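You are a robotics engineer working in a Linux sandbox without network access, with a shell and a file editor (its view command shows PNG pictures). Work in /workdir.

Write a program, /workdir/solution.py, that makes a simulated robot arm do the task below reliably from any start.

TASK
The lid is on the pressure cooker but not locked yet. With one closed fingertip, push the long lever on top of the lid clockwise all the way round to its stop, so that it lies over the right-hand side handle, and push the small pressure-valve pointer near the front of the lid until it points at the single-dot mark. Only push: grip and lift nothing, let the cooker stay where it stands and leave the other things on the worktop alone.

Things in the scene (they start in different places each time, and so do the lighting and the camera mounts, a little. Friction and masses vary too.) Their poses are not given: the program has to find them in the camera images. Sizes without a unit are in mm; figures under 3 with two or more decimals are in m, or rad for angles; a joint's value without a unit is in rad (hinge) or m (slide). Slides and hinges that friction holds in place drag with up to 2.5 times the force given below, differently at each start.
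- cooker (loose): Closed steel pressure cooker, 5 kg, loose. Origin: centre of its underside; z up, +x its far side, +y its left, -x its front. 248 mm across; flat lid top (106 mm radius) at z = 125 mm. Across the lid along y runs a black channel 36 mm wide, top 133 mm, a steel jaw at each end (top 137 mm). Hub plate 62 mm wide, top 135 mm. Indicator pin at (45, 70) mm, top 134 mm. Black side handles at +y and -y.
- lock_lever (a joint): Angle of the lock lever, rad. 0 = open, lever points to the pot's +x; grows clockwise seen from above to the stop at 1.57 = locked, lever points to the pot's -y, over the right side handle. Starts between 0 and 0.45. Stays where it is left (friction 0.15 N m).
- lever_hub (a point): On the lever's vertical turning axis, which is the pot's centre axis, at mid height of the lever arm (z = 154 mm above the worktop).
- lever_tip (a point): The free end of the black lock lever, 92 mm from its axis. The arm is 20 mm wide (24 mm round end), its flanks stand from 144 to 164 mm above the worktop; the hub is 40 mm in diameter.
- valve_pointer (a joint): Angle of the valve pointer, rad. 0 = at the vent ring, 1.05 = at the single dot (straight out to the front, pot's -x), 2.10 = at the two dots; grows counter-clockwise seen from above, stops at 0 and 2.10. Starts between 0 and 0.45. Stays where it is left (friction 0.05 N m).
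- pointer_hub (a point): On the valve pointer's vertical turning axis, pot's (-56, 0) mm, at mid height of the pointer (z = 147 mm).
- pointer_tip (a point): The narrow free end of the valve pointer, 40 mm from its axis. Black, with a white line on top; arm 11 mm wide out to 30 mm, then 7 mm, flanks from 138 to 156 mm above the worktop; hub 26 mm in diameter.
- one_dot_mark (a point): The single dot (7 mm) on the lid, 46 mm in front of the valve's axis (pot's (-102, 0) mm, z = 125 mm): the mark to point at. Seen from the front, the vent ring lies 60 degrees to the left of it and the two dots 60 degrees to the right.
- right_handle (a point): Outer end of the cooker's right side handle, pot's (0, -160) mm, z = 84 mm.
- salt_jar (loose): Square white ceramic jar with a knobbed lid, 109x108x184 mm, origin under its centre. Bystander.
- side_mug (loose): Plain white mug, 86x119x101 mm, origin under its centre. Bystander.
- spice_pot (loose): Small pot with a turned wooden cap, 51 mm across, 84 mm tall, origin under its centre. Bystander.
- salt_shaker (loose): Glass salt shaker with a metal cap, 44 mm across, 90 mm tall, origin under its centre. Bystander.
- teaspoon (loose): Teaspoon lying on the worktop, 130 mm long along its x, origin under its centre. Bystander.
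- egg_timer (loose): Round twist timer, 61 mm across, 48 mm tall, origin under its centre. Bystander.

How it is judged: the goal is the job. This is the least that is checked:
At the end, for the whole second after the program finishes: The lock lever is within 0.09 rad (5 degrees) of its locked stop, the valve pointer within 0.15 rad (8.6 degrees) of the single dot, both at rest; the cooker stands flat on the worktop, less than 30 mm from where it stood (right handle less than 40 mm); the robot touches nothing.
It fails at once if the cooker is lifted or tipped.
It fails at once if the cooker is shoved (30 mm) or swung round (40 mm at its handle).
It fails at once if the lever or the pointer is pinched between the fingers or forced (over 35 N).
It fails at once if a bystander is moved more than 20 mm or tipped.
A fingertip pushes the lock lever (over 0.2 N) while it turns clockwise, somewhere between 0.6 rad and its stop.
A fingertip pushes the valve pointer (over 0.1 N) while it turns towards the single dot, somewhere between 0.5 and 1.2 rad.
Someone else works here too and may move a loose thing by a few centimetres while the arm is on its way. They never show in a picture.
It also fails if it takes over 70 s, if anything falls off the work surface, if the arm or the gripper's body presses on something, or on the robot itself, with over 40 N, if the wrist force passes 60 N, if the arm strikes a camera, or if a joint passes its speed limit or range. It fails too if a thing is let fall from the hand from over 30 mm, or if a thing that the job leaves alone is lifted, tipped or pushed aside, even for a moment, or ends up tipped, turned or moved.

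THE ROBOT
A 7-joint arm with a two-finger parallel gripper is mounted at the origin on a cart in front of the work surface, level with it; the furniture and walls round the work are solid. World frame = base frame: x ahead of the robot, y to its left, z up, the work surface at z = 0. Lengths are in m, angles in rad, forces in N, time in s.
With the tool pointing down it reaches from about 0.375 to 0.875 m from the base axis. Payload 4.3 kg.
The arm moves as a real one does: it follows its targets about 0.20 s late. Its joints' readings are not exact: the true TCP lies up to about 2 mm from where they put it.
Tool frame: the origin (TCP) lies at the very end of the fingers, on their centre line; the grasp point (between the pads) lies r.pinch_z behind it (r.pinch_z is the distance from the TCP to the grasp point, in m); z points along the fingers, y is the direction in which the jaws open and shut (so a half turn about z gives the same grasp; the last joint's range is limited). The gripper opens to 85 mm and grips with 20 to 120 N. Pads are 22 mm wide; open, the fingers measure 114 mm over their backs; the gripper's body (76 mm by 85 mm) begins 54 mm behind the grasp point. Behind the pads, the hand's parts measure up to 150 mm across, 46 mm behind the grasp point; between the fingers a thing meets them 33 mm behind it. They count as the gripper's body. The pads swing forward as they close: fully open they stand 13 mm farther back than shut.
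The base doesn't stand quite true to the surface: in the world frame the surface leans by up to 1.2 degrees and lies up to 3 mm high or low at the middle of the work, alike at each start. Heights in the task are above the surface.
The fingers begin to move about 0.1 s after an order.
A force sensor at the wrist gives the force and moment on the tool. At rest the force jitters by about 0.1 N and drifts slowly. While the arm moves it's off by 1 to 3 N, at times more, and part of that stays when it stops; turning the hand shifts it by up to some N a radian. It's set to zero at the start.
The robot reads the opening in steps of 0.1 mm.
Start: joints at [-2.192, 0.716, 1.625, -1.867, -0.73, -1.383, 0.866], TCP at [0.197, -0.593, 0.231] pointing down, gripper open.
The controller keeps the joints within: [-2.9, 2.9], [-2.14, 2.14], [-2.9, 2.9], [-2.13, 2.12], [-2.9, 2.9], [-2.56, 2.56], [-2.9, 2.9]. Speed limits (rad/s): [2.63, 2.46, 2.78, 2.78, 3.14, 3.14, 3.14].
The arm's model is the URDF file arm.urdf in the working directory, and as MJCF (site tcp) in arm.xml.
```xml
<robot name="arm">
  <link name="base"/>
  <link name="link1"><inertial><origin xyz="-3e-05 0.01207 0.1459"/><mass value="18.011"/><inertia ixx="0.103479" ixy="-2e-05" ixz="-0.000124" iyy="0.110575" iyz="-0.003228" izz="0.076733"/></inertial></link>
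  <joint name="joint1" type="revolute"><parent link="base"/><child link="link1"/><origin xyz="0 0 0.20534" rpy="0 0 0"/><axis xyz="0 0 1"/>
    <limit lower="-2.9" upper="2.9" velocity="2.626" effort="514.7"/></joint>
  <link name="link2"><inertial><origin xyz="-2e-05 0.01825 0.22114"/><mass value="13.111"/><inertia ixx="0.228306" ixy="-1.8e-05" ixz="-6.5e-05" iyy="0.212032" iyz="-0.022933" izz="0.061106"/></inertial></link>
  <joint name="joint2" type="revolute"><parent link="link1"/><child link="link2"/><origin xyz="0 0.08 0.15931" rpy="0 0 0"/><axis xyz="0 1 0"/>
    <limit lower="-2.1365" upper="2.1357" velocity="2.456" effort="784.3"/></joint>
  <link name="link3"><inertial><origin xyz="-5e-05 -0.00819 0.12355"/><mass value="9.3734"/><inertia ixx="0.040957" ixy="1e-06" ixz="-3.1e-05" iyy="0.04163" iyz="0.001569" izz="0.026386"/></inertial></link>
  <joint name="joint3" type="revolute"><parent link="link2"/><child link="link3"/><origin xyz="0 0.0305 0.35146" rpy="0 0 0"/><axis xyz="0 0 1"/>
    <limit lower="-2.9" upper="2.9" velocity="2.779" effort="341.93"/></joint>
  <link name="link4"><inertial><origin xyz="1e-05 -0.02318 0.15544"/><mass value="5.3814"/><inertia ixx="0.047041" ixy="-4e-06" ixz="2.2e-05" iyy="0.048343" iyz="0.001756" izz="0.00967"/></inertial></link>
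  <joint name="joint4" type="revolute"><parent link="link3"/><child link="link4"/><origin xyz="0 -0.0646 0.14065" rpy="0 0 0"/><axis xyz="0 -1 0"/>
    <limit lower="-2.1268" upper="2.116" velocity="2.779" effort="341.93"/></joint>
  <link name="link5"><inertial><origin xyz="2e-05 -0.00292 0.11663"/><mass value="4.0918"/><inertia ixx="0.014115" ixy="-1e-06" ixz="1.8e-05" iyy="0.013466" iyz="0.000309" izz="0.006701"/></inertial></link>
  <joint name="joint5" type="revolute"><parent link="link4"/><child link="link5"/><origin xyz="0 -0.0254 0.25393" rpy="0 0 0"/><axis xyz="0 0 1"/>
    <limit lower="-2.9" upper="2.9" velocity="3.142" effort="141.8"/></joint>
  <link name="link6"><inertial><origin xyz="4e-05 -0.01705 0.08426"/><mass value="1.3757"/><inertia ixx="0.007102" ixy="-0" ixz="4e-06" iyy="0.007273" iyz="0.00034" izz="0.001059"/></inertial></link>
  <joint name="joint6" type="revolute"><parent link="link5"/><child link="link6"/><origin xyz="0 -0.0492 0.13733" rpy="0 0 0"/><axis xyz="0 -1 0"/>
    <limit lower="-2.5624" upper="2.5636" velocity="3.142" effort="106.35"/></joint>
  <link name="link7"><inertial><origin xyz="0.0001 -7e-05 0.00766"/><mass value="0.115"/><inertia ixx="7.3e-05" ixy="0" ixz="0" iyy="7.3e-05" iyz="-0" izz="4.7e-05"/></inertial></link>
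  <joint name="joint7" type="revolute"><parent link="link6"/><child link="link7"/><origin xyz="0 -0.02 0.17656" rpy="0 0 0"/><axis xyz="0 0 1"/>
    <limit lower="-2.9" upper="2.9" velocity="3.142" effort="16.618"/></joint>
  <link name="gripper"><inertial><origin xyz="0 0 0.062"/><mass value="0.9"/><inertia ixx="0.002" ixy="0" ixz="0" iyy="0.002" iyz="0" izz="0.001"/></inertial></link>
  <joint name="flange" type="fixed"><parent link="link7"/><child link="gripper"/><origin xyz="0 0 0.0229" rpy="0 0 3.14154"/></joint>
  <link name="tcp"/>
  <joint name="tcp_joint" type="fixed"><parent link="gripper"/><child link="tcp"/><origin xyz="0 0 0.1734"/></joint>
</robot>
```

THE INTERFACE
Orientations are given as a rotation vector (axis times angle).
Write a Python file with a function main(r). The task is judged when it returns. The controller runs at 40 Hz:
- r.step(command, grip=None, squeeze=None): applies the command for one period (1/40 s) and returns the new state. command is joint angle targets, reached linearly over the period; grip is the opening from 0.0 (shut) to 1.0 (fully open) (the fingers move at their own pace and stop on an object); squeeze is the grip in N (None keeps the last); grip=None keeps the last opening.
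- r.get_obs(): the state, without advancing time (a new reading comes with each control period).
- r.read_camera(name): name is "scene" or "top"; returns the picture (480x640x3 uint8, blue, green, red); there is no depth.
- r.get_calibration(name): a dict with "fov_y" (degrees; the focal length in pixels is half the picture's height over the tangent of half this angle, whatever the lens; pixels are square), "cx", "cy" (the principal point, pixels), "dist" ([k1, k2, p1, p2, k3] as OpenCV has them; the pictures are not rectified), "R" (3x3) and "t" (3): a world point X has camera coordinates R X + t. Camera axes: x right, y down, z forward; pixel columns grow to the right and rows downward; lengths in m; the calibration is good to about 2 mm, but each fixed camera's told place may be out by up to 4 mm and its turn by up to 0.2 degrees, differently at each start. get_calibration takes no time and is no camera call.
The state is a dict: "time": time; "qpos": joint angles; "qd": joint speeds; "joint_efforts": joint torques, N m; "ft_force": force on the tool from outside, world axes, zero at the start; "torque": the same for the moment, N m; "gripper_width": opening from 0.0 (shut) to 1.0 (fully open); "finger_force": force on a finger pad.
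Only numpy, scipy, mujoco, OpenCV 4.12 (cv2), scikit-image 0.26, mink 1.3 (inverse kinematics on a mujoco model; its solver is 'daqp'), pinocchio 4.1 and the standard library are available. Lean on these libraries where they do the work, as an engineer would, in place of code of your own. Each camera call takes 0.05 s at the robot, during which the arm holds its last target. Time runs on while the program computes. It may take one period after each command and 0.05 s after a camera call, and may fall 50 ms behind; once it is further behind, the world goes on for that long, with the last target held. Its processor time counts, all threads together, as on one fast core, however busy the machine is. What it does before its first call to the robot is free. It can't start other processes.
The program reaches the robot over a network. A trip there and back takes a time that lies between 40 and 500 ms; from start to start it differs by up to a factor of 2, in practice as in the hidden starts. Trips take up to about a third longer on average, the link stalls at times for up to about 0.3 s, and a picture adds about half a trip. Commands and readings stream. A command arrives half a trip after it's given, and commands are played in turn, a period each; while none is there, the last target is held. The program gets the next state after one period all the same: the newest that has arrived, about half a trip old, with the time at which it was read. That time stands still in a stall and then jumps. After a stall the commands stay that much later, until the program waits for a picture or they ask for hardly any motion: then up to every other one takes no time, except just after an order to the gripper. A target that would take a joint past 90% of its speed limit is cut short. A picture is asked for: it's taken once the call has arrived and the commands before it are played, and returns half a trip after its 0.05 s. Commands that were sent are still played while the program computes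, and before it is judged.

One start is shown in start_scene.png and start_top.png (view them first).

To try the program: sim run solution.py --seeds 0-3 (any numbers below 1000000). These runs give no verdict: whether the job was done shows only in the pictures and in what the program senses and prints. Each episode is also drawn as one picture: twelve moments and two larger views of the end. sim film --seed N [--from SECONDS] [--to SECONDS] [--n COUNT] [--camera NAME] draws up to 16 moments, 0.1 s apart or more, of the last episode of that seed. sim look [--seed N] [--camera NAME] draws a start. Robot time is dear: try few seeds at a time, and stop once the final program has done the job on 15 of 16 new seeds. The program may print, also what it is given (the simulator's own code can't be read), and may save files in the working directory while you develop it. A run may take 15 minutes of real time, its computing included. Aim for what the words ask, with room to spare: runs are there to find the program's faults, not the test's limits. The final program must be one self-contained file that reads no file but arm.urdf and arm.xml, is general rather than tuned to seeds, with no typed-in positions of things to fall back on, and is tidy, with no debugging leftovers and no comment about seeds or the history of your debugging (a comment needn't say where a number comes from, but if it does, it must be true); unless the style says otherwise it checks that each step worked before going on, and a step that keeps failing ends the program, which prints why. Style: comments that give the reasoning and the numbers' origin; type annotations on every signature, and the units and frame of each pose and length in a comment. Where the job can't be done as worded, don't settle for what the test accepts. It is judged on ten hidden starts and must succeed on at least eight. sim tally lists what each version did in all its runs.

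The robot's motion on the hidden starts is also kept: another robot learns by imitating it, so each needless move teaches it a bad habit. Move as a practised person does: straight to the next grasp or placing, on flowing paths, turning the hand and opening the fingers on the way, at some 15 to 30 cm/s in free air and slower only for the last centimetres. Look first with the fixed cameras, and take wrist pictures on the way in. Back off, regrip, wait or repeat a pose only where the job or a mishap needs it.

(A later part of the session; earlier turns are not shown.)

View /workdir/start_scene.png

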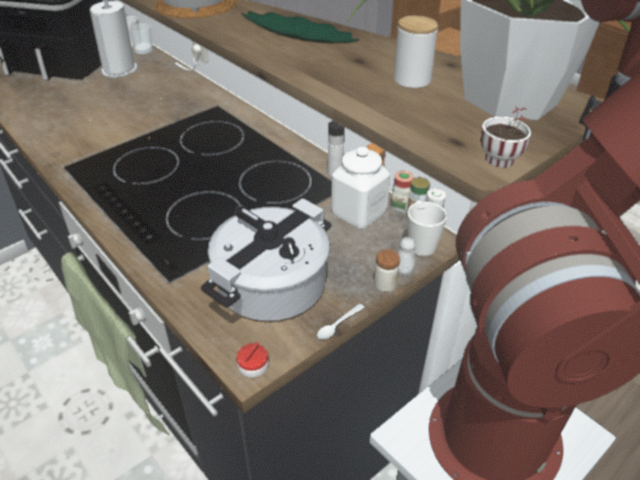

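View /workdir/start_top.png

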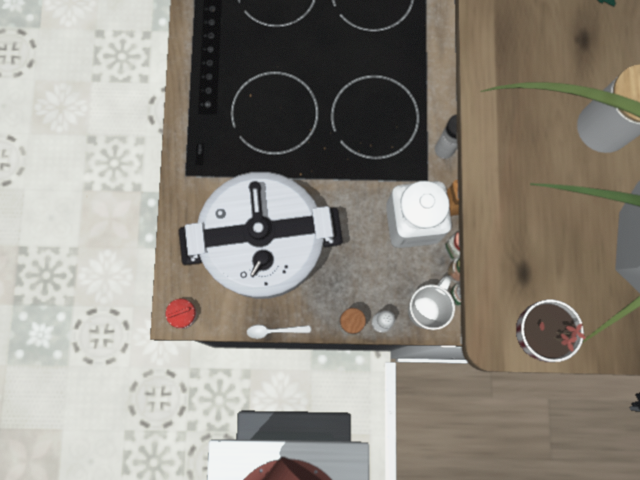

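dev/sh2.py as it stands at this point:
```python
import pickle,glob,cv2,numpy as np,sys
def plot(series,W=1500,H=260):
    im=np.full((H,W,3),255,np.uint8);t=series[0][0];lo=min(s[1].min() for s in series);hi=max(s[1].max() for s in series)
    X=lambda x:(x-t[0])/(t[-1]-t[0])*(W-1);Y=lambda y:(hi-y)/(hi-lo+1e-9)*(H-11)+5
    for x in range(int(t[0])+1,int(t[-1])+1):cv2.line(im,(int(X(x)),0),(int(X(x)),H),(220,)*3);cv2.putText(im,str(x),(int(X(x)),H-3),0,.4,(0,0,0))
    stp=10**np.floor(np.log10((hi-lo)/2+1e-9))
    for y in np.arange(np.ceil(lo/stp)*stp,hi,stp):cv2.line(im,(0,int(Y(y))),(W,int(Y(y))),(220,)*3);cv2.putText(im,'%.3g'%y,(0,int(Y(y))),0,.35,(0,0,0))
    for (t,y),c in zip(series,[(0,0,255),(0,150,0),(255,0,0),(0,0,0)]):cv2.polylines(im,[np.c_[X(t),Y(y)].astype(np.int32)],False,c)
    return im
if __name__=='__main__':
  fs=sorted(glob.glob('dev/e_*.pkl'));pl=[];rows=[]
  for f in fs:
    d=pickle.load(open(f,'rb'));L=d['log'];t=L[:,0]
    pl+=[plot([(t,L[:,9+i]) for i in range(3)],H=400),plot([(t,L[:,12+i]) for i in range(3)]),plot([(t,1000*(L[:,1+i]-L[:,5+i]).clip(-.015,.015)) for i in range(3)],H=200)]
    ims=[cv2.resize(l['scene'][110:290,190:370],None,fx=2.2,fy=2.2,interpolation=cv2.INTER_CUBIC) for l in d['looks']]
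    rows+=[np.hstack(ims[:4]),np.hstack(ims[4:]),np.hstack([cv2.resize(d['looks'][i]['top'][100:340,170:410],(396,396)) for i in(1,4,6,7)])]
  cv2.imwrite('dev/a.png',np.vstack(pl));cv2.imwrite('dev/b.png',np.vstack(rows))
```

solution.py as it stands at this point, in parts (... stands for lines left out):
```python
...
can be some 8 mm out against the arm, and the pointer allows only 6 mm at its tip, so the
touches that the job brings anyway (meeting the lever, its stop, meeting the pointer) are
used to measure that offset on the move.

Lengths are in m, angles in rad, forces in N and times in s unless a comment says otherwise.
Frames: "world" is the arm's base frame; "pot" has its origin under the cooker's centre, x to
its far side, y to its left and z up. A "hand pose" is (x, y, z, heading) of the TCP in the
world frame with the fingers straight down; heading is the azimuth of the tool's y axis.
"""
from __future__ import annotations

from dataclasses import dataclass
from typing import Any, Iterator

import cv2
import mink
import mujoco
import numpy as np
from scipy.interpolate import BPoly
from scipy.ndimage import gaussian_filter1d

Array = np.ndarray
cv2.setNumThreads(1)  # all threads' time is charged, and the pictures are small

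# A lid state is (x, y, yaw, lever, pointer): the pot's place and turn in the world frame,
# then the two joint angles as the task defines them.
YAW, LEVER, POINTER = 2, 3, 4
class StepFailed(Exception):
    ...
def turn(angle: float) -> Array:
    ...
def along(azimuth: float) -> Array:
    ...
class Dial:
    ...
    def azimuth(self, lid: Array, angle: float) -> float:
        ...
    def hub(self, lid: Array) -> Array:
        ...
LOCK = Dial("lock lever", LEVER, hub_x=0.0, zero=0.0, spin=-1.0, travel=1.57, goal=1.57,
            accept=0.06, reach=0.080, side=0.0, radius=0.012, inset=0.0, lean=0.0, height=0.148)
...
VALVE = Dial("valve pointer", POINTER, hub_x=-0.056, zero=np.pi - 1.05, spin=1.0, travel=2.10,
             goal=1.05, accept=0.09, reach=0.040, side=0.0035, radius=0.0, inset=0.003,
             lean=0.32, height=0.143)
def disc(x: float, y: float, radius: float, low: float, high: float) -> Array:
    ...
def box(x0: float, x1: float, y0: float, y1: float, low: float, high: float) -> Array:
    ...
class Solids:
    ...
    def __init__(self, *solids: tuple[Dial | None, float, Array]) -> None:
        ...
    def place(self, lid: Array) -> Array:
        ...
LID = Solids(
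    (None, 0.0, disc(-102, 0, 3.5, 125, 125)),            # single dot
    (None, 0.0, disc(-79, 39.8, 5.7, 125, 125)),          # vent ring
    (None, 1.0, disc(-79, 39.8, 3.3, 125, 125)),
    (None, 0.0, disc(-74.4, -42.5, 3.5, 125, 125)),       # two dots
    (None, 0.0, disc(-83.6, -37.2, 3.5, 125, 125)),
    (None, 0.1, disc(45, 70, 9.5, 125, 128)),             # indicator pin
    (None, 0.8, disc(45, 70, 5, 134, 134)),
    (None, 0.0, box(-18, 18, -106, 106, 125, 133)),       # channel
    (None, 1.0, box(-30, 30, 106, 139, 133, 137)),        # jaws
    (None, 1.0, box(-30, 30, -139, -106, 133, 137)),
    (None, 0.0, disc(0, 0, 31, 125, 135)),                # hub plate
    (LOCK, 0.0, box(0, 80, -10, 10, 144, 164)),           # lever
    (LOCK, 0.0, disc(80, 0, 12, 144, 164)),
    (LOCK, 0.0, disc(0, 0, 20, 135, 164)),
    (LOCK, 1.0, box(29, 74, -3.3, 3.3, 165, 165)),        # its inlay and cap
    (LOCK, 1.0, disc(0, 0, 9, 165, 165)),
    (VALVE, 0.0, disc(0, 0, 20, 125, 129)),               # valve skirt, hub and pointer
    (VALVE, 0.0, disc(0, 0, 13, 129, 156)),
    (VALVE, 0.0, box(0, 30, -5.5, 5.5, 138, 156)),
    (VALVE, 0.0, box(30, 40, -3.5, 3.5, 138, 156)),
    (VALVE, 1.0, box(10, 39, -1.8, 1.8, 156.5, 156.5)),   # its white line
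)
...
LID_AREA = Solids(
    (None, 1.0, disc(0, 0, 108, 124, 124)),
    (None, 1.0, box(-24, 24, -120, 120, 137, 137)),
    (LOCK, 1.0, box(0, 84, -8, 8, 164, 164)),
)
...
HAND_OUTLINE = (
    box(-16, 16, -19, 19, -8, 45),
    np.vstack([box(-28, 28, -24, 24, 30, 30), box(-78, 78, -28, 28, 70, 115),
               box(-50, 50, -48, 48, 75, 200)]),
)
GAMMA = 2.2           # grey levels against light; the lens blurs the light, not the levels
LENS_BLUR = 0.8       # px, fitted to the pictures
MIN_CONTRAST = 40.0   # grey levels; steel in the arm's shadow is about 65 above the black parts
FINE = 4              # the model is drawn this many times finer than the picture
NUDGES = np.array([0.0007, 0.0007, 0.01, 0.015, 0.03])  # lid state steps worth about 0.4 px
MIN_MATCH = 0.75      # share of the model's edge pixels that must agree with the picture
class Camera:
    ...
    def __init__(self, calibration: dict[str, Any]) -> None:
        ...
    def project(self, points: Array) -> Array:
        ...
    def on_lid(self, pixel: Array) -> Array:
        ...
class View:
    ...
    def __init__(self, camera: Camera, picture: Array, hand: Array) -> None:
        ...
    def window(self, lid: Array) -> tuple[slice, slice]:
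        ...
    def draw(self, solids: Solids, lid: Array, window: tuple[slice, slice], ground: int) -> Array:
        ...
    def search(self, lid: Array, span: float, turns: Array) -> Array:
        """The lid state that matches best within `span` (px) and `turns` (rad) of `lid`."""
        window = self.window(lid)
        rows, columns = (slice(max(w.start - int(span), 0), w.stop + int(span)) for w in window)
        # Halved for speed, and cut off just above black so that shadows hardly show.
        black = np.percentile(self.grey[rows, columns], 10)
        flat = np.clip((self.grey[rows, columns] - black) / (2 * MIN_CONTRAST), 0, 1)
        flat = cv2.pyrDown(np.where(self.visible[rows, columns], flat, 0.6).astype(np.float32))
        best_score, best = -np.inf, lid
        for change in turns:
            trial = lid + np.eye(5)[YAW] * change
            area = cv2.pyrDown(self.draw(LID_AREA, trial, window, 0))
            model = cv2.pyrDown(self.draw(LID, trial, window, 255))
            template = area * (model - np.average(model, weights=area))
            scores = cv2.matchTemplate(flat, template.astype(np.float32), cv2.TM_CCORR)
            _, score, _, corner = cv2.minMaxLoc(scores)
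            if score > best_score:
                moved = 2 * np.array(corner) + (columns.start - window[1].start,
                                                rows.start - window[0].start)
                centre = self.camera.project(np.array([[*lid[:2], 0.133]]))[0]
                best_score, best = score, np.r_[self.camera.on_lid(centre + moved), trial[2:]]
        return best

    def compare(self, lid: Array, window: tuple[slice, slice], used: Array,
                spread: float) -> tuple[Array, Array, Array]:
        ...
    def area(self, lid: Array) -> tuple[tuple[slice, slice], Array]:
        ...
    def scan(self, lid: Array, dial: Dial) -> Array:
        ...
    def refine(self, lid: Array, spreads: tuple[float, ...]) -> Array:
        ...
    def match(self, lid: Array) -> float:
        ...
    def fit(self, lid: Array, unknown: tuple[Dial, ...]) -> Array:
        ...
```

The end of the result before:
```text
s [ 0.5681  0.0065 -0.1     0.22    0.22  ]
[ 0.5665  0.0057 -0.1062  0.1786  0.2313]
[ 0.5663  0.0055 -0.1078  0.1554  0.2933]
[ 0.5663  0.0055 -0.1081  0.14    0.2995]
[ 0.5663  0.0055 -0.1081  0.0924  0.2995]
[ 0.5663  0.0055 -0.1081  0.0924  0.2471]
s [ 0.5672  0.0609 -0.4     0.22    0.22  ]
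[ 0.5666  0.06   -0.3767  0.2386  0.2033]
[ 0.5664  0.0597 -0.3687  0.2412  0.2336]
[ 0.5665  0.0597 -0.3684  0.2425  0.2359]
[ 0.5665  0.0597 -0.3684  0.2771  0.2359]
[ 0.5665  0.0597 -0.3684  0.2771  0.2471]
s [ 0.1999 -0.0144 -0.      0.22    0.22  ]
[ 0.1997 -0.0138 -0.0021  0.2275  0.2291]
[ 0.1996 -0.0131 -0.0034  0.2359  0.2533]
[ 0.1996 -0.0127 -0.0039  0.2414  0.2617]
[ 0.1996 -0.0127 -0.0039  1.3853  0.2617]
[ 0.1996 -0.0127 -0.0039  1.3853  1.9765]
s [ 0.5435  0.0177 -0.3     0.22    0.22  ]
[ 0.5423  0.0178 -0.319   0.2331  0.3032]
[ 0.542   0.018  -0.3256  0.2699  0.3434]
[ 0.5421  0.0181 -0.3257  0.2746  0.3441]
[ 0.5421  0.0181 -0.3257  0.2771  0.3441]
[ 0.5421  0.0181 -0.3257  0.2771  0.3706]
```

```bash
cd /workdir; python - <<'E'
s=open('solution.py').read()
s=s.replace("""best_score, best = -np.inf, lid""","best_cost, best = np.inf, lid")
s=s.replace("""            template = area * (model - np.average(model, weights=area))
            scores = cv2.matchTemplate(flat, template.astype(np.float32), cv2.TM_CCORR)
            _, score, _, corner = cv2.minMaxLoc(scores)
            if score > best_score:""","""            cost, _, corner, _ = cv2.minMaxLoc(
                cv2.matchTemplate(flat, model, cv2.TM_SQDIFF, mask=area))
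            if cost < best_cost:""")
s=s.replace("best_score, best = score,","best_cost, best = cost,")
s=s.replace("/ (2 * MIN_CONTRAST), 0, 1)","/ (2 * MIN_CONTRAST), 0, 1)")
open('solution.py','w').write(s)
E
OMP_NUM_THREADS=1 python dev/ev.py
```

```text
top [ 0.5663  0.0054 -0.1082  0.052   0.3016] 0.94 scene [-0.0092 -0.0004 -0.0007  0.0125 -0.0009] 0.91 0.187 0.038
top [ 0.5665  0.0598 -0.3683  0.2427  0.2278] 0.98 scene [ 0.0024 -0.002  -0.001  -0.0095  0.0039] 0.96 0.172 0.041
top [ 0.5791  0.0035 -0.158   0.3401  0.3402] 0.9 scene [ 0.0042  0.0016  0.0014 -0.0002  0.0005] 0.94 0.171 0.034
top [ 0.5422  0.0183 -0.3265  0.273   0.3448] 0.93 scene [-0.0084  0.0059 -0.0027 -0.0083 -0.0017] 0.94 0.16 0.036
top [ 0.5663  0.0054 -0.1082  0.052   0.3016] 0.94 scene [-0.0092 -0.0004 -0.0007  0.0125 -0.0009] 0.91 0.162 0.037
top 1 [ 0.  -0.3  1.3] [0.0405 0.3567] 0.94 0.045
top 2 [-0.1 -0.3  2.3] [0.0411 0.2823] 0.94 0.036
the arm hides the lid
top 4 [-1.1  1.6 -3.4] [1.5825 0.3016] 0.81 0.037
top 5 [-1.1  2.  -2.7] [1.5821 0.3016] 0.83 0.04
top 6 [-2.3 -0.1 12.2] [1.582 1.05 ] 0.71 0.039
top 7 [-1.1  1.2 -0.5] [1.5859 1.2935] 0.89 0.054
scene 1 [0.3 0.3 8.2] [0.0939 0.2969] 0.87 0.045
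scene 2 [0.3 0.  2.7] [0.0835 0.3024] 0.86 0.044
scene 3 [-0.4  0.1  0.3] [1.4831 0.2927] 0.82 0.045
scene 4 [-0.3  0.1 -1.7] [1.5623 0.2871] 0.87 0.051
scene 5 [ -0.4  -0.9 -10.6] [1.4992 0.2807] 0.81 0.046
scene 6 [ -6.3  -7.5 -71.5] [1.5   1.099] 0.72 0.05
scene 7 [-0.6  0.1 -5.5] [1.5872 1.271 ] 0.83 0.055
top [ 0.5665  0.0598 -0.3683  0.2427  0.2278] 0.98 scene [ 0.0024 -0.002  -0.001  -0.0095  0.0039] 0.96 0.155 0.036
top 1 [ 0.3  0.  -4.1] [0.2392 0.2278] 0.91 0.036
top 2 [ 0.2  0.  -2.9] [0.2306 0.2278] 1.0 0.036
the arm hides the lid
top 4 [-0.7  0.2 -7. ] [1.5772 0.2494] 0.91 0.037
top 5 [-0.6  0.3 -8.3] [1.5762 0.2278] 0.92 0.037
top 6 [-0.7  0.3 -8.5] [1.5756 1.05  ] 0.92 0.038
top 7 [-0.6  0.3 -6.6] [1.5774 1.1516] 0.89 0.049
scene 1 [ 0.3 -0.2 -4.4] [0.2268 0.2478] 0.95 0.047
scene 2 [ 0.2 -0.2 -4.3] [0.2242 0.2447] 0.96 0.044
scene 3 [ 0.3 -0.1  5.1] [1.5013 0.2318] 0.84 0.045
scene 4 [-0.1  0.1 -5.9] [1.5775 0.2471] 0.89 0.044
scene 5 [-0.3  0.3 -6.5] [1.5661 0.1158] 0.83 0.045
scene 6 [  40.3 -110.8  134.7] [1.4362 0.8518] 0.49 0.047
scene 7 [-0.6  0.3 -8.7] [1.5738 1.1448] 0.89 0.063
```

```bash
cd /workdir; python - <<'E'
s=open('solution.py').read()
s=s.replace("from scipy.ndimage import gaussian_filter1d\n","")
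s=s.replace("""world frame with the fingers straight down; heading is the azimuth of the tool's y axis.""","""world frame with the fingers straight down; heading is the azimuth of the tool's -y axis.""")
s+='''

class Eyes:
    """Keeps track of the lid with the two fixed cameras."""

    def __init__(self, robot: Any) -> None:
        self.robot = robot
        self.cameras = {name: Camera(robot.get_calibration(name)) for name in ("top", "scene")}
        self.scene_bias = np.zeros(5)  # the scene camera's lid state minus the agreed one

    def locate(self, name: str, hand: Array, guess: Array, span: float, turns: Array,
               unknown: tuple[Dial, ...]) -> Array:
        """The lid state as one camera sees it; see View.search and View.fit for the arguments."""
        for _ in range(3):
            view = View(self.cameras[name], self.robot.read_camera(name), hand)
            lid = view.fit(view.search(guess, span, turns), unknown)
            if view.match(lid) >= MIN_MATCH:
                return lid
        raise StepFailed(f"the lid cannot be made out in the {name} camera's picture")

    def survey(self, hand: Array) -> Array:
        """The lid state from scratch, while the arm (at hand pose `hand`) is out of the way."""
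        camera = self.cameras["top"]
        middle = np.r_[camera.on_lid(camera.centre), 0.0, 0.22, 0.22]  # dials in mid start range
        top = self.locate("top", hand, middle, 170, np.linspace(-0.9, 0.9, 13), (LOCK, VALVE))
        scene = self.locate("scene", hand, top, 40, np.zeros(1), ())
        # The slanted view turns errors of height into errors of place, so it counts half as much.
        lid = np.r_[(2 * top[:2] + scene[:2]) / 3, top[2:]]
        self.scene_bias[:3] = (scene - lid)[:3]
        return lid

    def update(self, lid: Array, hand: Array, read: tuple[Dial, ...] = ()) -> Array:
        """`lid` brought up to date, allowing for a shift of some 7 cm and a turn of 0.3 rad.

        Only the dials in `read` are read anew. The arm hides the lid from the top camera
        by now, so this uses the scene camera alone.
        """
        seen = self.locate("scene", hand, lid + self.scene_bias, 44, np.linspace(-0.3, 0.3, 7),
                           read) - self.scene_bias
        fresh = [0, 1, YAW] + [dial.index for dial in read]
        return np.where(np.isin(np.arange(5), fresh), seen, lid)


# ------------------------------------------------------------------ moving the hand

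PERIOD = 1 / 40
ACCELERATION = 0.5    # m/s^2, along a path and across it
FREE_SPEED = 0.28     # m/s
HOVER = 0.195         # m; the TCP is then 30 mm above the lever, the highest part of the lid
SENSOR_ARM = 0.185    # m from the wrist sensor to the fingertip: moment over force in trial pushes
ELBOW = 2             # joint 3 swings the elbow about the line from shoulder to wrist


def bezier(*points: Array) -> Array:
    """Hand poses along the Bezier curve with these hand poses as control points."""
    return BPoly(np.array(points)[:, None], [0, 1])(np.linspace(0, 1, 60))


def rounded(*points: Array) -> Array:
    """Hand poses along straight legs through `points`, with up to 20 mm cut off at each corner."""
    lengths = np.linalg.norm(np.diff(points, axis=0)[:, :3], axis=1)
    cuts = np.minimum(0.020 / lengths, np.r_[0.9, np.full(len(lengths) - 2, 0.5), 0.9])
    pieces, last = [], points[0]
    for i, corner in enumerate(points[1:-1]):
        entry = corner + cuts[i] * (points[i] - corner)
        leave = corner + cuts[i + 1] * (points[i + 2] - corner)
        pieces += [bezier(last, entry), bezier(entry, corner, leave)]
        last = leave
    return np.vstack(pieces + [bezier(last, points[-1])])


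def timed(path: Array, limit: Array | float) -> Array:
    """One hand pose per period along `path`, from rest to rest, within `limit` (m/s at each pose)."""
    distinct = np.r_[True, np.linalg.norm(np.diff(path[:, :3], axis=0), axis=1) > 1e-7]
    path, speed = path[distinct], np.broadcast_to(limit, len(path))[distinct]
    legs = np.diff(path[:, :3], axis=0)
    lengths = np.linalg.norm(legs, axis=1)
    bends = np.linalg.norm(np.diff(legs / lengths[:, None], axis=0), axis=1)
    radii = (lengths[1:] + lengths[:-1]) / (2 * bends + 1e-9)
    squared = np.minimum(speed ** 2, np.r_[0.0, ACCELERATION * np.maximum(radii, 0.003), 0.0])
    # v^2 may change by 2 a s over a distance s, forwards and backwards.
    gain = 2 * ACCELERATION * np.r_[0.0, np.cumsum(lengths)]
    squared = np.minimum(gain + np.minimum.accumulate(squared - gain),
                         np.minimum.accumulate((squared + gain)[::-1])[::-1] - gain)
    speed = np.sqrt(np.maximum(squared, 0.0))
    times = np.r_[0.0, np.cumsum(2 * lengths / (speed[1:] + speed[:-1]))]
    ticks = np.arange(PERIOD, times[-1] + PERIOD, PERIOD)
    return np.column_stack([np.interp(ticks, times, column) for column in path.T])


@dataclass(frozen=True)
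class Reading:
    """What the arm sensed in one period."""
    time: float
    pose: Array    # hand pose, from the joint readings
    force: Array   # on the fingertip, N, world axes


class Hand:
    """Streams hand poses to the arm, with the fingers shut."""

    def __init__(self, robot: Any, model: mujoco.MjModel) -> None:
        self.robot = robot
        self.commanded, self.measured = mink.Configuration(model), mink.Configuration(model)
        self.reach = mink.FrameTask("tcp", "site", position_cost=1.0, orientation_cost=0.5)
        self.posture = mink.PostureTask(model, cost=0.05 * np.eye(7)[ELBOW])
        self.limits = [mink.ConfigurationLimit(model, min_distance_from_limits=0.02)]
        self.state = robot.get_obs()
        self.commanded.update(self.state["qpos"])
        self.pose = self.sense().pose  # the last hand pose commanded

    def sense(self) -> Reading:
        """The newest reading.

        The sideways force comes from the wrist moment, which in motion is some ten times
        steadier than the force reading itself.
        """
        self.measured.update(self.state["qpos"])
        tcp = self.measured.get_transform_frame_to_world("tcp", "site").as_matrix()
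        moment = self.state["torque"]
        return Reading(self.state["time"],
                       np.r_[tcp[:3, 3], np.arctan2(-tcp[1, 1], -tcp[0, 1])],
                       np.array([-moment[1] / SENSOR_ARM, moment[0] / SENSOR_ARM,
                                 self.state["ft_force"][2]]))

    def send(self, pose: Array, elbow: float = 0.0) -> Reading:
        """Command a hand pose for one period, with joint 3 at `elbow` (rad)."""
        down = turn(pose[3] - np.pi / 2) @ np.diag([1.0, -1.0, -1.0])
        self.reach.set_target(mink.SE3.from_rotation_and_translation(
            mink.SO3.from_matrix(down), pose[:3]))
        self.posture.set_target(elbow * np.eye(7)[ELBOW])
        for _ in range(2):
            velocity = mink.solve_ik(self.commanded, [self.reach, self.posture], PERIOD, "daqp",
                                     damping=1e-6, limits=self.limits)
            self.commanded.integrate_inplace(velocity, PERIOD)
        self.pose = pose
        self.state = self.robot.step(self.commanded.q, grip=0.0, squeeze=60.0)
        return self.sense()

    def swing_in(self, goal: Array) -> None:
        """From the start to hand pose `goal`, shutting the fingers and raising the elbow on the way.

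        The straight line would cross the raised shelf on the right, with its flower pot
        0.50 m and its plant's leaves 0.48 m from the base axis (measured in the pictures).
        The curve passes inside them, 0.40 m from the axis and 0.13 m above the shelf.
        With the elbow left out to the side, joint 4 could not fold enough for the lid's front.
        """
        headings = np.linspace(self.pose[3], goal[3], 4)
        poses = timed(bezier(self.pose, np.array([0.20, -0.33, 0.36, headings[1]]),
                             np.array([0.36, -0.13, 0.35, headings[2]]), goal), FREE_SPEED)
        progress = np.minimum(np.linspace(0, 1.5, len(poses)), 1)
        elbows = self.commanded.q[ELBOW] * (1 + np.cos(np.pi * progress)) / 2
        for pose, elbow in zip(poses, elbows):
            self.send(pose, elbow)

    def withdraw(self, back: Array, goal: Array) -> None:
        """Step off along `back` (unit x, y; world), rise clear of the lid and go to hand pose `goal`."""
        off = self.pose + (*(0.008 * back), 0.004, 0.0)
        above = np.r_[off[:2], max(HOVER, off[2]) + 0.005, off[3]]
        for pose in timed(rounded(self.pose, off, above, goal), FREE_SPEED):
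            self.send(pose)


# ------------------------------------------------------------------ pushing

FINGER = 0.0075       # m from the TCP to a shut finger's back
RUN_UP = 0.018        # m before the dial where the finger comes down: twice the cameras' error
MISPLACED = 0.013     # m; a touch this far from where it was expected is a mishap
TOUCH = 0.6           # N; half of the lightest drag, the pointer's 0.05 N m at 40 mm
STOP_RISE = 1.5       # N over the lever's drag that shows its stop
STOP_FORCE = 6.5      # N; more than the lever can drag (2.5 x 0.15 N m at 80 mm is 4.7 N)
OVERLOAD = 15.0       # N; nothing in the job needs this much
MEET_SPEED = 0.045    # m/s; a touch is then placed to about 1 mm by one reading
SWEEP_SPEED = 0.10    # m/s
CREEP_SPEED = 0.012   # m/s; a command takes about 0.3 s to act, and the cooker slides from 8 N
CREEP_ZONE = 0.006    # m before the lever's stop


class Offset:
    """Where the arm finds the lid minus where the cameras see it: (x, y) in m, world frame."""

    def __init__(self) -> None:
        self.value = np.zeros(2)
        self.covariance = np.eye(2) * 0.004 ** 2  # the cameras' stated errors, taken together

    def measure(self, direction: Array, distance: float, deviation: float) -> None:
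        """Kalman update: along `direction` (unit) the offset was felt as `distance` +- `deviation` (m)."""
        spread = self.covariance @ direction
        gain = spread / (direction @ spread + deviation ** 2)
        self.value = self.value + gain * (distance - direction @ self.value)
        # The arm's own error differs a little from place to place, so some doubt is kept.
        self.covariance = self.covariance - np.outer(gain, spread) + np.eye(2) * 0.0005 ** 2


class Stroke:
    """One push of a dial to its goal with the back of a finger, the hand turning with the dial."""

    def __init__(self, dial: Dial, lid: Array, offset: Offset) -> None:
        self.dial, self.lid, self.offset = dial, lid, offset
        self.start = lid[dial.index]
        self.sense = 1.0 if dial is LOCK or self.start < dial.goal else -1.0  # of the angle's change
        self.spin = self.sense * dial.spin                                    # +1 counter-clockwise

    def knob(self, angle: float) -> Array:
        """Centre of the pushed knob as the cameras place it, (x, y) in m, world frame."""
        azimuth = self.dial.azimuth(self.lid, angle)
        return (self.dial.hub(self.lid) + self.dial.reach * along(azimuth)
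                - self.spin * self.dial.side * along(azimuth + np.pi / 2))

    def facing(self, heading: float) -> Array:
        """The way the pushing finger's back faces at a heading (rad): unit (x, y), world frame."""
        return -self.sense * along(heading)

    def pose(self, angle: float, lead: float = 0.0) -> Array:
        """The hand pose that is `lead` (m) further round than touching the dial at `angle` (rad)."""
        dial = self.dial
        angle += self.sense * lead / dial.reach
        outward = dial.azimuth(self.lid, angle) + self.spin * dial.lean
        heading = outward - dial.spin * np.pi / 2
        place = (self.knob(angle) + self.offset.value - dial.inset * along(outward)
                 - (dial.radius + FINGER) * self.facing(heading))
        return np.r_[place, dial.height, heading]

    def hover(self) -> Array:
        """The hand pose from which the finger comes down."""
        pose = self.pose(self.start, -RUN_UP)
        pose[2] = HOVER
        return pose

    def overrun(self, pose: Array, angle: float) -> float:
        """How far (m) a finger at hand pose `pose` is past the dial at `angle`, as the cameras place it."""
        return self.facing(pose[3]) @ (pose[:2] - self.knob(angle)) + self.dial.radius + FINGER

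    def error(self, pose: Array, angle: float) -> float:
        """As `overrun`, but allowing for the offset known so far."""
        return self.overrun(pose, angle) - self.facing(pose[3]) @ self.offset.value

    def plan(self, origin: Array) -> Array:
        """Hand poses, one per period, from hand pose `origin` down beside the dial and round."""
        dial = self.dial
        legs = [origin, self.hover(), self.pose(self.start, -RUN_UP), self.pose(self.start, -RUN_UP / 2)]
        if np.linalg.norm((legs[1] - origin)[:3]) < 0.005:
            del legs[1]
        descent = rounded(*legs)
        length = self.sense * (dial.goal - self.start) * dial.reach
        leads = np.linspace(-RUN_UP / 2, length + (MISPLACED if dial is LOCK else 0.0), 200)
        limit = np.full(len(leads), MEET_SPEED)
        if dial is LOCK:
            limit[leads > RUN_UP / 2] = SWEEP_SPEED
            limit[leads > length - CREEP_ZONE] = CREEP_SPEED
        else:  # ease into the mark, or the lagging arm would turn back before it got there
            limit = np.minimum(limit, 0.004 + 5.0 * (length - leads))
        arc = np.array([self.pose(self.start, lead) for lead in leads])
        return timed(np.vstack([descent, arc]), np.r_[np.full(len(descent), FREE_SPEED), limit])

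    def readings(self, hand: Hand) -> Iterator[Reading]:
        """Play the plan, easing in changes of the offset, and yield each new reading."""
        planned, shift, time = self.offset.value, np.zeros(4), -np.inf
        for pose in self.plan(hand.pose):
            shift[:2] += 0.15 * (self.offset.value - planned - shift[:2])
            reading = hand.send(pose + shift)
            if reading.time > time:
                time = reading.time
                yield reading

    def note_touch(self, before: Reading, after: Reading, angle: float) -> None:
        """Correct the offset: the dial was met at `angle` (rad) between these two readings."""
        ends = [self.overrun(reading.pose, angle) for reading in (before, after)]
        self.offset.measure(self.facing(after.pose[3]), float(np.mean(ends)),
                            float(np.hypot(0.001, (ends[1] - ends[0]) / 2)))

    def push(self, hand: Hand) -> str | None:
        """Carry out the stroke. Returns what went wrong, or None if it felt right."""
        dial, before = self.dial, hand.sense()
        idle, drag = [before.force], []  # forces (N) before the touch, and against the dial after it
        for reading in self.readings(hand):
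            if reading.pose[2] > dial.height + 0.022:  # still above everything on the lid
                idle.append(reading.force)
            force = reading.force - np.median(idle, axis=0)
            pressing = -self.facing(reading.pose[3]) @ force[:2]
            if np.linalg.norm(force) > OVERLOAD:
                return f"the finger ran into something with {np.linalg.norm(force):.0f} N"
            if not drag:
                error = self.error(reading.pose, self.start)
                if error > MISPLACED:
                    return "it was not where it was seen"
                if pressing > TOUCH and error > -MISPLACED:
                    self.note_touch(before, reading, self.start)
                    drag.append(pressing)
            else:
                if dial is LOCK and self.error(reading.pose, dial.goal) > -MISPLACED:
                    usual = np.median(drag[-16:]) if len(drag) > 6 else np.inf
                    if pressing > min(usual + STOP_RISE, STOP_FORCE):
                        self.note_touch(before, reading, dial.goal)
                        return None
                drag.append(pressing)
            before = reading
        if dial is LOCK:
            return "its stop was not felt"
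        return None if drag else "it was not felt"


# ------------------------------------------------------------------ the job

MAX_STROKES = 3       # per dial


def unfinished(lid: Array) -> list[Dial]:
    """The dials that are not at their goals in this lid state, in the order to do them."""
    return [dial for dial in (LOCK, VALVE) if abs(lid[dial.index] - dial.goal) > dial.accept]


def do_job(robot: Any, model: mujoco.MjModel) -> Array:
    """Set both dials; returns the lid state last seen."""
    hand, eyes, offset = Hand(robot, model), Eyes(robot), Offset()
    lid = eyes.survey(hand.pose)
    hand.swing_in(Stroke(LOCK, lid, offset).hover())
    # Someone may move the cooker while the arm travels, so each descent follows a fresh look.
    lid = eyes.update(lid, hand.pose)
    strokes = {LOCK: 0, VALVE: 0}
    while unfinished(lid):
        dial = unfinished(lid)[0]
        if strokes[dial] == MAX_STROKES:
            raise StepFailed(f"the {dial.name} is at {lid[dial.index]:.2f} rad, not "
                             f"{dial.goal} rad, after {MAX_STROKES} pushes")
        strokes[dial] += 1
        stroke = Stroke(dial, lid, offset)
        mishap = stroke.push(hand)
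        back = -stroke.facing(hand.pose[3])
        lid = np.where(np.arange(5) == dial.index, dial.goal, lid)
        if mishap:
            print(f"Pushing the {dial.name}: {mishap}.")
        if unfinished(lid) and not mishap:
            hand.withdraw(back, Stroke(unfinished(lid)[0], lid, offset).hover())
            lid = eyes.update(lid, hand.pose)
        else:
            # Up and left of the lid's centre, the hand hides neither dial from the scene camera.
            hand.withdraw(back, np.r_[lid[:2] + (-0.03, 0.05), 0.24, hand.pose[3]])
            lid = eyes.update(lid, hand.pose, read=(LOCK, VALVE))
    return lid


def main(r: Any) -> None:
    """Do the job with robot `r` and print how it ended."""
    model = mujoco.MjModel.from_xml_path("arm.xml")
    try:
        lid = do_job(r, model)
    except StepFailed as failure:
        print(f"Gave up: {failure}.")
    else:
        print(f"Done: lever seen at {lid[LEVER]:.2f} rad, pointer at {lid[POINTER]:.2f} rad.")
'''
open('solution.py','w').write(s)
E
cat > dev/tail.py <<'E'


# ---- instrumentation (development copy only)
import pickle
_main=main
def main(r):
    np.set_printoptions(precision=4,suppress=True,linewidth=150)
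    log=[];pics=[];ev=[]
    _send=Hand.send
    def send(s,pose,elbow=0.):
        o=_send(s,pose,elbow);log.append(np.r_[o.time,pose,o.pose,o.force,s.commanded.q]);H[0]=s;return o
    Hand.send=send;H=[None]
    _vi=View.__init__
    def vi(s,c,p,h): _vi(s,c,p,h);pics.append((p,h,c.focal>650))
    View.__init__=vi
    _m=View.match
    def mt(s,lid):
        x=_m(s,lid);print('  look t=%.1f'%r.get_obs()['time'],lid,'match %.2f'%x);ev.append((lid,x));return x
    View.match=mt
    _me=Offset.measure
    def me(s,d,dist,dev):
        inn=dist-d@s.value;_me(s,d,dist,dev);print('  touch t=%.1f az %.0f raw %.1f innov %.1f dev %.1f ->'%(log[-1][0],np.degrees(np.arctan2(d[1],d[0])),dist*1e3,inn*1e3,dev*1e3),(s.value*1e3).round(1))
    Offset.measure=me
    _main(r)
    cal={n:r.get_calibration(n) for n in('top','scene')}
    try:
        v=View(Camera(cal['top']),r.read_camera('top'),H[0].pose);p=ev[-1][0].copy();p[:3]+=(ev[0][0]-ev[1][0])[:3]
        p=v.fit(p,(VALVE,));print('  TOPCHECK',p[3:],'moved since hover',((ev[-1][0]-ev[2][0])[:3]*1e3).round(1),'intruder',((ev[2][0]-ev[1][0])[:3]*1e3).round(1))
    except Exception as e: print('  topcheck',e)
    pickle.dump(dict(log=np.array(log),pics=pics,ev=ev,cal=cal),open('/workdir/dev/r_%d.pkl'%int(cal['top']['t'][2]*1e6),'wb'))
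E
cat > dev/dry2.py <<'E'
import sys;sys.path.insert(0,'.')
from solution import *
np.set_printoptions(precision=3,suppress=True,linewidth=150)
m=mujoco.MjModel.from_xml_path('arm.xml')
class R:
    def __init__(s):s.q=np.array([-2.192, 0.716, 1.625, -1.867, -0.73, -1.383, 0.866]);s.t=0;s.L=[]
    def get_obs(s):return dict(time=s.t,qpos=s.q,ft_force=np.zeros(3),torque=np.zeros(3))
    def step(s,q,grip=None,squeeze=None):s.q=np.array(q);s.t+=.025;s.L.append(s.q);return s.get_obs()
for k,lid in enumerate([[.56,.02,-.2,.2,.2],[.50,-.05,-.5,0,0],[.50,.1,.5,0,.45],[.64,.1,.5,.45,0],[.64,-.05,-.6,.45,0]]):
    lid=np.array(lid);r=R();h=Hand(r,m);o=Offset();P=[];E=[];_s=h.send
    def send(p,e=0.):x=_s(p,e);P.append(p);E.append(np.abs(x.pose-p));return x
    h.send=send;T=[]
    a=Stroke(LOCK,lid,o);h.swing_in(a.hover());T.append(r.t);n=len(P)
    for p in a.plan(h.pose):h.send(p)
    T.append(r.t);b=Stroke(VALVE,lid,o);h.withdraw(-a.facing(h.pose[3]),b.hover());T.append(r.t)
    for p in b.plan(h.pose):h.send(p)
    T.append(r.t);h.withdraw(-b.facing(h.pose[3]),np.r_[lid[:2]+(-.03,.05),.24,h.pose[3]]);T.append(r.t)
    L=np.array(r.L);P=np.array(P);print(lid,np.array(T),'err',np.max(E,0)*1e3,'\n min',L.min(0),'\n max',L.max(0),'\n vel',abs(np.diff(L,axis=0)).max(0)*40)
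    if k==0:print(np.c_[P[:n:10],np.hypot(P[:n:10,0],P[:n:10,1]),np.degrees(np.arctan2(P[:n:10,1],P[:n:10,0])),L[:n:10]])
E
python dev/dry2.py
```

```text
[ 0.56  0.02 -0.2   0.2   0.2 ] [ 3.575  7.35   8.85  10.85  12.025] err [0. 0. 0. 0.] 
 min [-2.196 -0.026 -0.    -2.037 -0.726 -1.38   0.09 ] 
 max [ 0.24   0.711  1.625 -1.423  0.018 -0.722  1.909] 
 vel [1.613 1.063 1.078 0.569 1.117 0.595 1.255]
[[  0.197  -0.592   0.232   0.322   0.624 -71.583  -2.193   0.711   1.625  -1.87   -0.726  -1.38    0.864]
 [  0.197  -0.576   0.24    0.345   0.609 -71.064  -2.193   0.624   1.581  -1.895  -0.648  -1.315   0.805]
 [  0.201  -0.53    0.26    0.408   0.567 -69.262  -2.167   0.401   1.453  -1.951  -0.433  -1.176   0.615]
 [  0.212  -0.466   0.284   0.5     0.512 -65.604  -2.054   0.165   1.255  -2.001  -0.176  -1.095   0.348]
 [  0.23   -0.402   0.303   0.598   0.463 -60.192  -1.823   0.029   1.008  -2.029  -0.028  -1.097   0.17 ]
 [  0.257  -0.338   0.315   0.699   0.425 -52.787  -1.49   -0.022   0.741  -2.036   0.017  -1.122   0.116]
 [  0.291  -0.278   0.32    0.799   0.402 -43.619  -1.096  -0.018   0.481  -2.02    0.009  -1.137   0.152]
 [  0.332  -0.221   0.318   0.898   0.399 -33.625  -0.707   0.026   0.257  -1.982  -0.007  -1.134   0.226]
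 [  0.378  -0.169   0.308   0.993   0.414 -24.083  -0.388   0.1     0.094  -1.927  -0.01   -1.115   0.288]
 [  0.428  -0.122   0.294   1.083   0.445 -15.916  -0.176   0.193   0.01   -1.859  -0.002  -1.09    0.322]
 [  0.48   -0.079   0.274   1.168   0.486  -9.405  -0.064   0.292   0.     -1.784  -0.     -1.066   0.339]
 [  0.533  -0.041   0.25    1.249   0.535  -4.394   0.014   0.403   0.     -1.687  -0.     -1.052   0.337]
 [  0.587  -0.006   0.224   1.324   0.587  -0.622   0.072   0.523   0.     -1.567  -0.     -1.052   0.319]
 [  0.627   0.017   0.203   1.376   0.627   1.527   0.104   0.614   0.     -1.466  -0.     -1.062   0.299]
 [  0.641   0.024   0.196   1.394   0.641   2.187   0.114   0.647   0.     -1.427  -0.     -1.068   0.291]]
[ 0.5  -0.05 -0.5   0.    0.  ] [ 3.25   7.2    8.675 10.85  11.95 ] err [0.03  0.    0.011 0.   ] 
 min [-2.196  0.002 -0.002 -2.107 -0.726 -1.38   0.144] 
 max [ 0.149  0.711  1.625 -1.608  0.001 -0.666  2.071] 
 vel [1.631 1.042 1.187 0.485 1.11  0.605 1.214]
[0.5  0.1  0.5  0.   0.45] [ 3.725  7.675  9.2   10.975 12.35 ] err [0.908 0.151 0.332 0.001] 
 min [-2.197 -0.058 -0.047 -2.107 -0.726 -1.38  -0.571] 
 max [ 0.408  0.711  1.625 -1.629  0.039 -0.665  1.382] 
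 vel [1.609 1.073 1.035 0.582 1.121 0.592 1.446]
[0.64 0.1  0.5  0.45 0.  ] [ 4.     7.55   9.025 11.2   12.575] err [0. 0. 0. 0.] 
 min [-2.197 -0.061 -0.    -2.062 -0.726 -1.38  -0.616] 
 max [ 0.319  0.861  1.625 -1.114  0.048 -0.829  1.351] 
 vel [1.581 1.082 0.963 0.687 1.12  0.585 1.301]
[ 0.64 -0.05 -0.6   0.45  0.  ] [ 3.525  7.075  8.55  10.725 11.8  ] err [0. 0. 0. 0.] 
 min [-2.196 -0.009 -0.    -2.026 -0.726 -1.38   0.333] 
 max [ 0.123  0.826  1.625 -1.157  0.006 -0.848  2.212] 
 vel [1.617 1.059 1.094 0.692 1.116 0.595 1.228]
```

```bash
cd /workdir; cat solution.py dev/tail.py > dev/inst.py; sim run dev/inst.py --seeds 0-3
```

```text
seed 0: ran (12.94 s, 0.07 s of it while the program computed)
  peaks (forces smoothed over 0.04 s; joint_speed as a share of its limit): {'wrist_N': 9.6, 'joint_speed': 0.61}
  printed:
      look t=0.2 [ 0.5663  0.0054 -0.108   0.0522  0.2933] match 0.95
      look t=0.3 [ 0.5572  0.0051 -0.1085  0.0672  0.3023] match 0.91
      look t=4.0 [ 0.5572  0.0052 -0.1066  0.0827  0.2994] match 0.84
      touch t=5.0 az -97 raw -5.6 innov -5.6 dev 1.1 -> [0.7 5.2]
      touch t=6.6 az 178 raw -4.5 innov -4.0 dev 1.0 -> [4.4 4.7]
      look t=8.2 [ 0.5573  0.0043 -0.112   1.586   0.293 ] match 0.90
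      touch t=9.3 az -123 raw -6.3 innov 0.1 dev 1.1 -> [4.4 4.7]
      look t=11.5 [ 0.5565  0.0048 -0.1123  1.5832  1.0045] match 0.82
    Done: lever seen at 1.58 rad, pointer at 1.00 rad.
      TOPCHECK [1.5863 1.0544] moved since hover [-0.7 -0.4 -5.7] intruder [-0.   0.1  1.9]
seed 1: ran (15.57 s, 0.08 s of it while the program computed)
  peaks (forces smoothed over 0.04 s; joint_speed as a share of its limit): {'wrist_N': 11.59, 'joint_speed': 0.61}
  printed:
      look t=0.2 [ 0.5665  0.0598 -0.3683  0.244   0.229 ] match 0.98
      look t=0.3 [ 0.5688  0.0577 -0.3691  0.2324  0.2288] match 0.96
      look t=4.1 [ 0.5692  0.0574 -0.3753  0.2255  0.2601] match 0.94
      touch t=5.1 az -124 raw -3.6 innov -3.6 dev 1.2 -> [1.9 2.8]
    Pushing the lock lever: the finger ran into something with 16 N.
      look t=7.9 [ 0.5671  0.0579 -0.3889  1.5841  0.2417] match 0.87
      touch t=9.2 az -146 raw -5.6 innov -2.5 dev 1.1 -> [4.9 1.6]
      look t=11.3 [ 0.5669  0.0581 -0.3896  1.5799  0.9458] match 0.88
      touch t=12.9 az -97 raw -1.0 innov 1.2 dev 1.0 -> [5.7 0.5]
      look t=14.1 [ 0.5671  0.0582 -0.3902  1.5801  0.9899] match 0.89
    Done: lever seen at 1.58 rad, pointer at 0.99 rad.
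      TOPCHECK [1.5775 0.9896] moved since hover [ -2.1   0.8 -14.8] intruder [ 0.4 -0.3 -6.2]
seed 2: ran (12.39 s, 0.08 s of it while the program computed)
  peaks (forces smoothed over 0.04 s; joint_speed as a share of its limit): {'wrist_N': 11.79, 'joint_speed': 0.61}
  printed:
      look t=0.2 [ 0.5422  0.0183 -0.3265  0.2735  0.3454] match 0.93
      look t=0.3 [ 0.5338  0.0242 -0.329   0.2647  0.3421] match 0.94
      look t=3.9 [ 0.5337  0.0242 -0.3289  0.2652  0.339 ] match 0.94
      touch t=4.9 az -124 raw -2.9 innov -2.9 dev 1.2 -> [1.5 2.2]
      touch t=6.2 az 166 raw -4.8 innov -3.9 dev 1.0 -> [4.7 0.2]
      look t=7.9 [ 0.5344  0.024  -0.3272  1.5804  0.3523] match 0.86
      touch t=8.9 az -133 raw -3.2 innov 0.2 dev 1.1 -> [4.7 0.1]
      look t=11.0 [ 0.5335  0.0244 -0.329   1.5758  1.0317] match 0.82
    Done: lever seen at 1.58 rad, pointer at 1.03 rad.
      TOPCHECK [1.5866 1.0512] moved since hover [-0.2  0.2 -0.1] intruder [-0.1  0.1  0.2]
seed 3: ran (12.97 s, 0.08 s of it while the program computed)
  peaks (forces smoothed over 0.04 s; joint_speed as a share of its limit): {'wrist_N': 10.63, 'joint_speed': 0.61}
  printed:
      look t=0.2 [ 0.5791  0.0035 -0.158   0.3402  0.3393] match 0.91
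      look t=0.3 [ 0.5833  0.0051 -0.1563  0.3394  0.3408] match 0.94
      look t=4.0 [ 0.5835  0.0048 -0.1564  0.3503  0.3362] match 0.92
      touch t=5.0 az -116 raw -7.2 innov -7.2 dev 1.2 -> [2.9 6. ]
      touch t=6.7 az 171 raw -2.5 innov -0.5 dev 1.0 -> [3.3 5.8]
      look t=8.4 [ 0.5838  0.0053 -0.1597  1.5962  0.3573] match 0.87
      touch t=9.4 az -123 raw -6.3 innov 0.3 dev 1.0 -> [3.3 5.6]
      look t=11.5 [ 0.5835  0.005  -0.1651  1.5846  1.0301] match 0.88
    Done: lever seen at 1.58 rad, pointer at 1.03 rad.
      TOPCHECK [1.5872 1.0723] moved since hover [-0.1  0.2 -8.7] intruder [ 0.2 -0.2 -0.1]
seed 0 drawn, picture: /workdir/pics/film_10_0.png
seed 1 drawn, picture: /workdir/pics/film_10_1.png
seed 2 drawn, picture: /workdir/pics/film_10_2.png
seed 3 drawn, picture: /workdir/pics/film_10_3.png
4 run
```

```bash
cd /workdir; ls -tr dev/r_*; cat > dev/pl.py <<'E'
import sys;sys.path.insert(0,'dev')
from sh2 import *
pl=[]
for f in sys.argv[1:]:
    d=pickle.load(open(f,'rb'));L=d['log'];L=L[L[:,0]>3.5];t=L[:,0];n=np.c_[np.cos(L[:,8]),np.sin(L[:,8])]
    pl+=[plot([(t,(L[:,9:11]*n).sum(1)),(t,L[:,9]*n[:,1]-L[:,10]*n[:,0]),(t,L[:,11])],H=280),plot([(t,1000*((L[:,1:3]-L[:,5:7])*n).sum(1).clip(-.02,.02)),(t,1000*(L[:,7]-.15).clip(-.02,.02))],H=160)]
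cv2.imwrite('dev/a.png',np.vstack(pl))
E
python dev/pl.py dev/r_*.pkl
```

View /workdir/dev/a.png

```text
dev/r_1351566.pkl
dev/r_1323785.pkl
dev/r_1333369.pkl
dev/r_1352477.pkl
```

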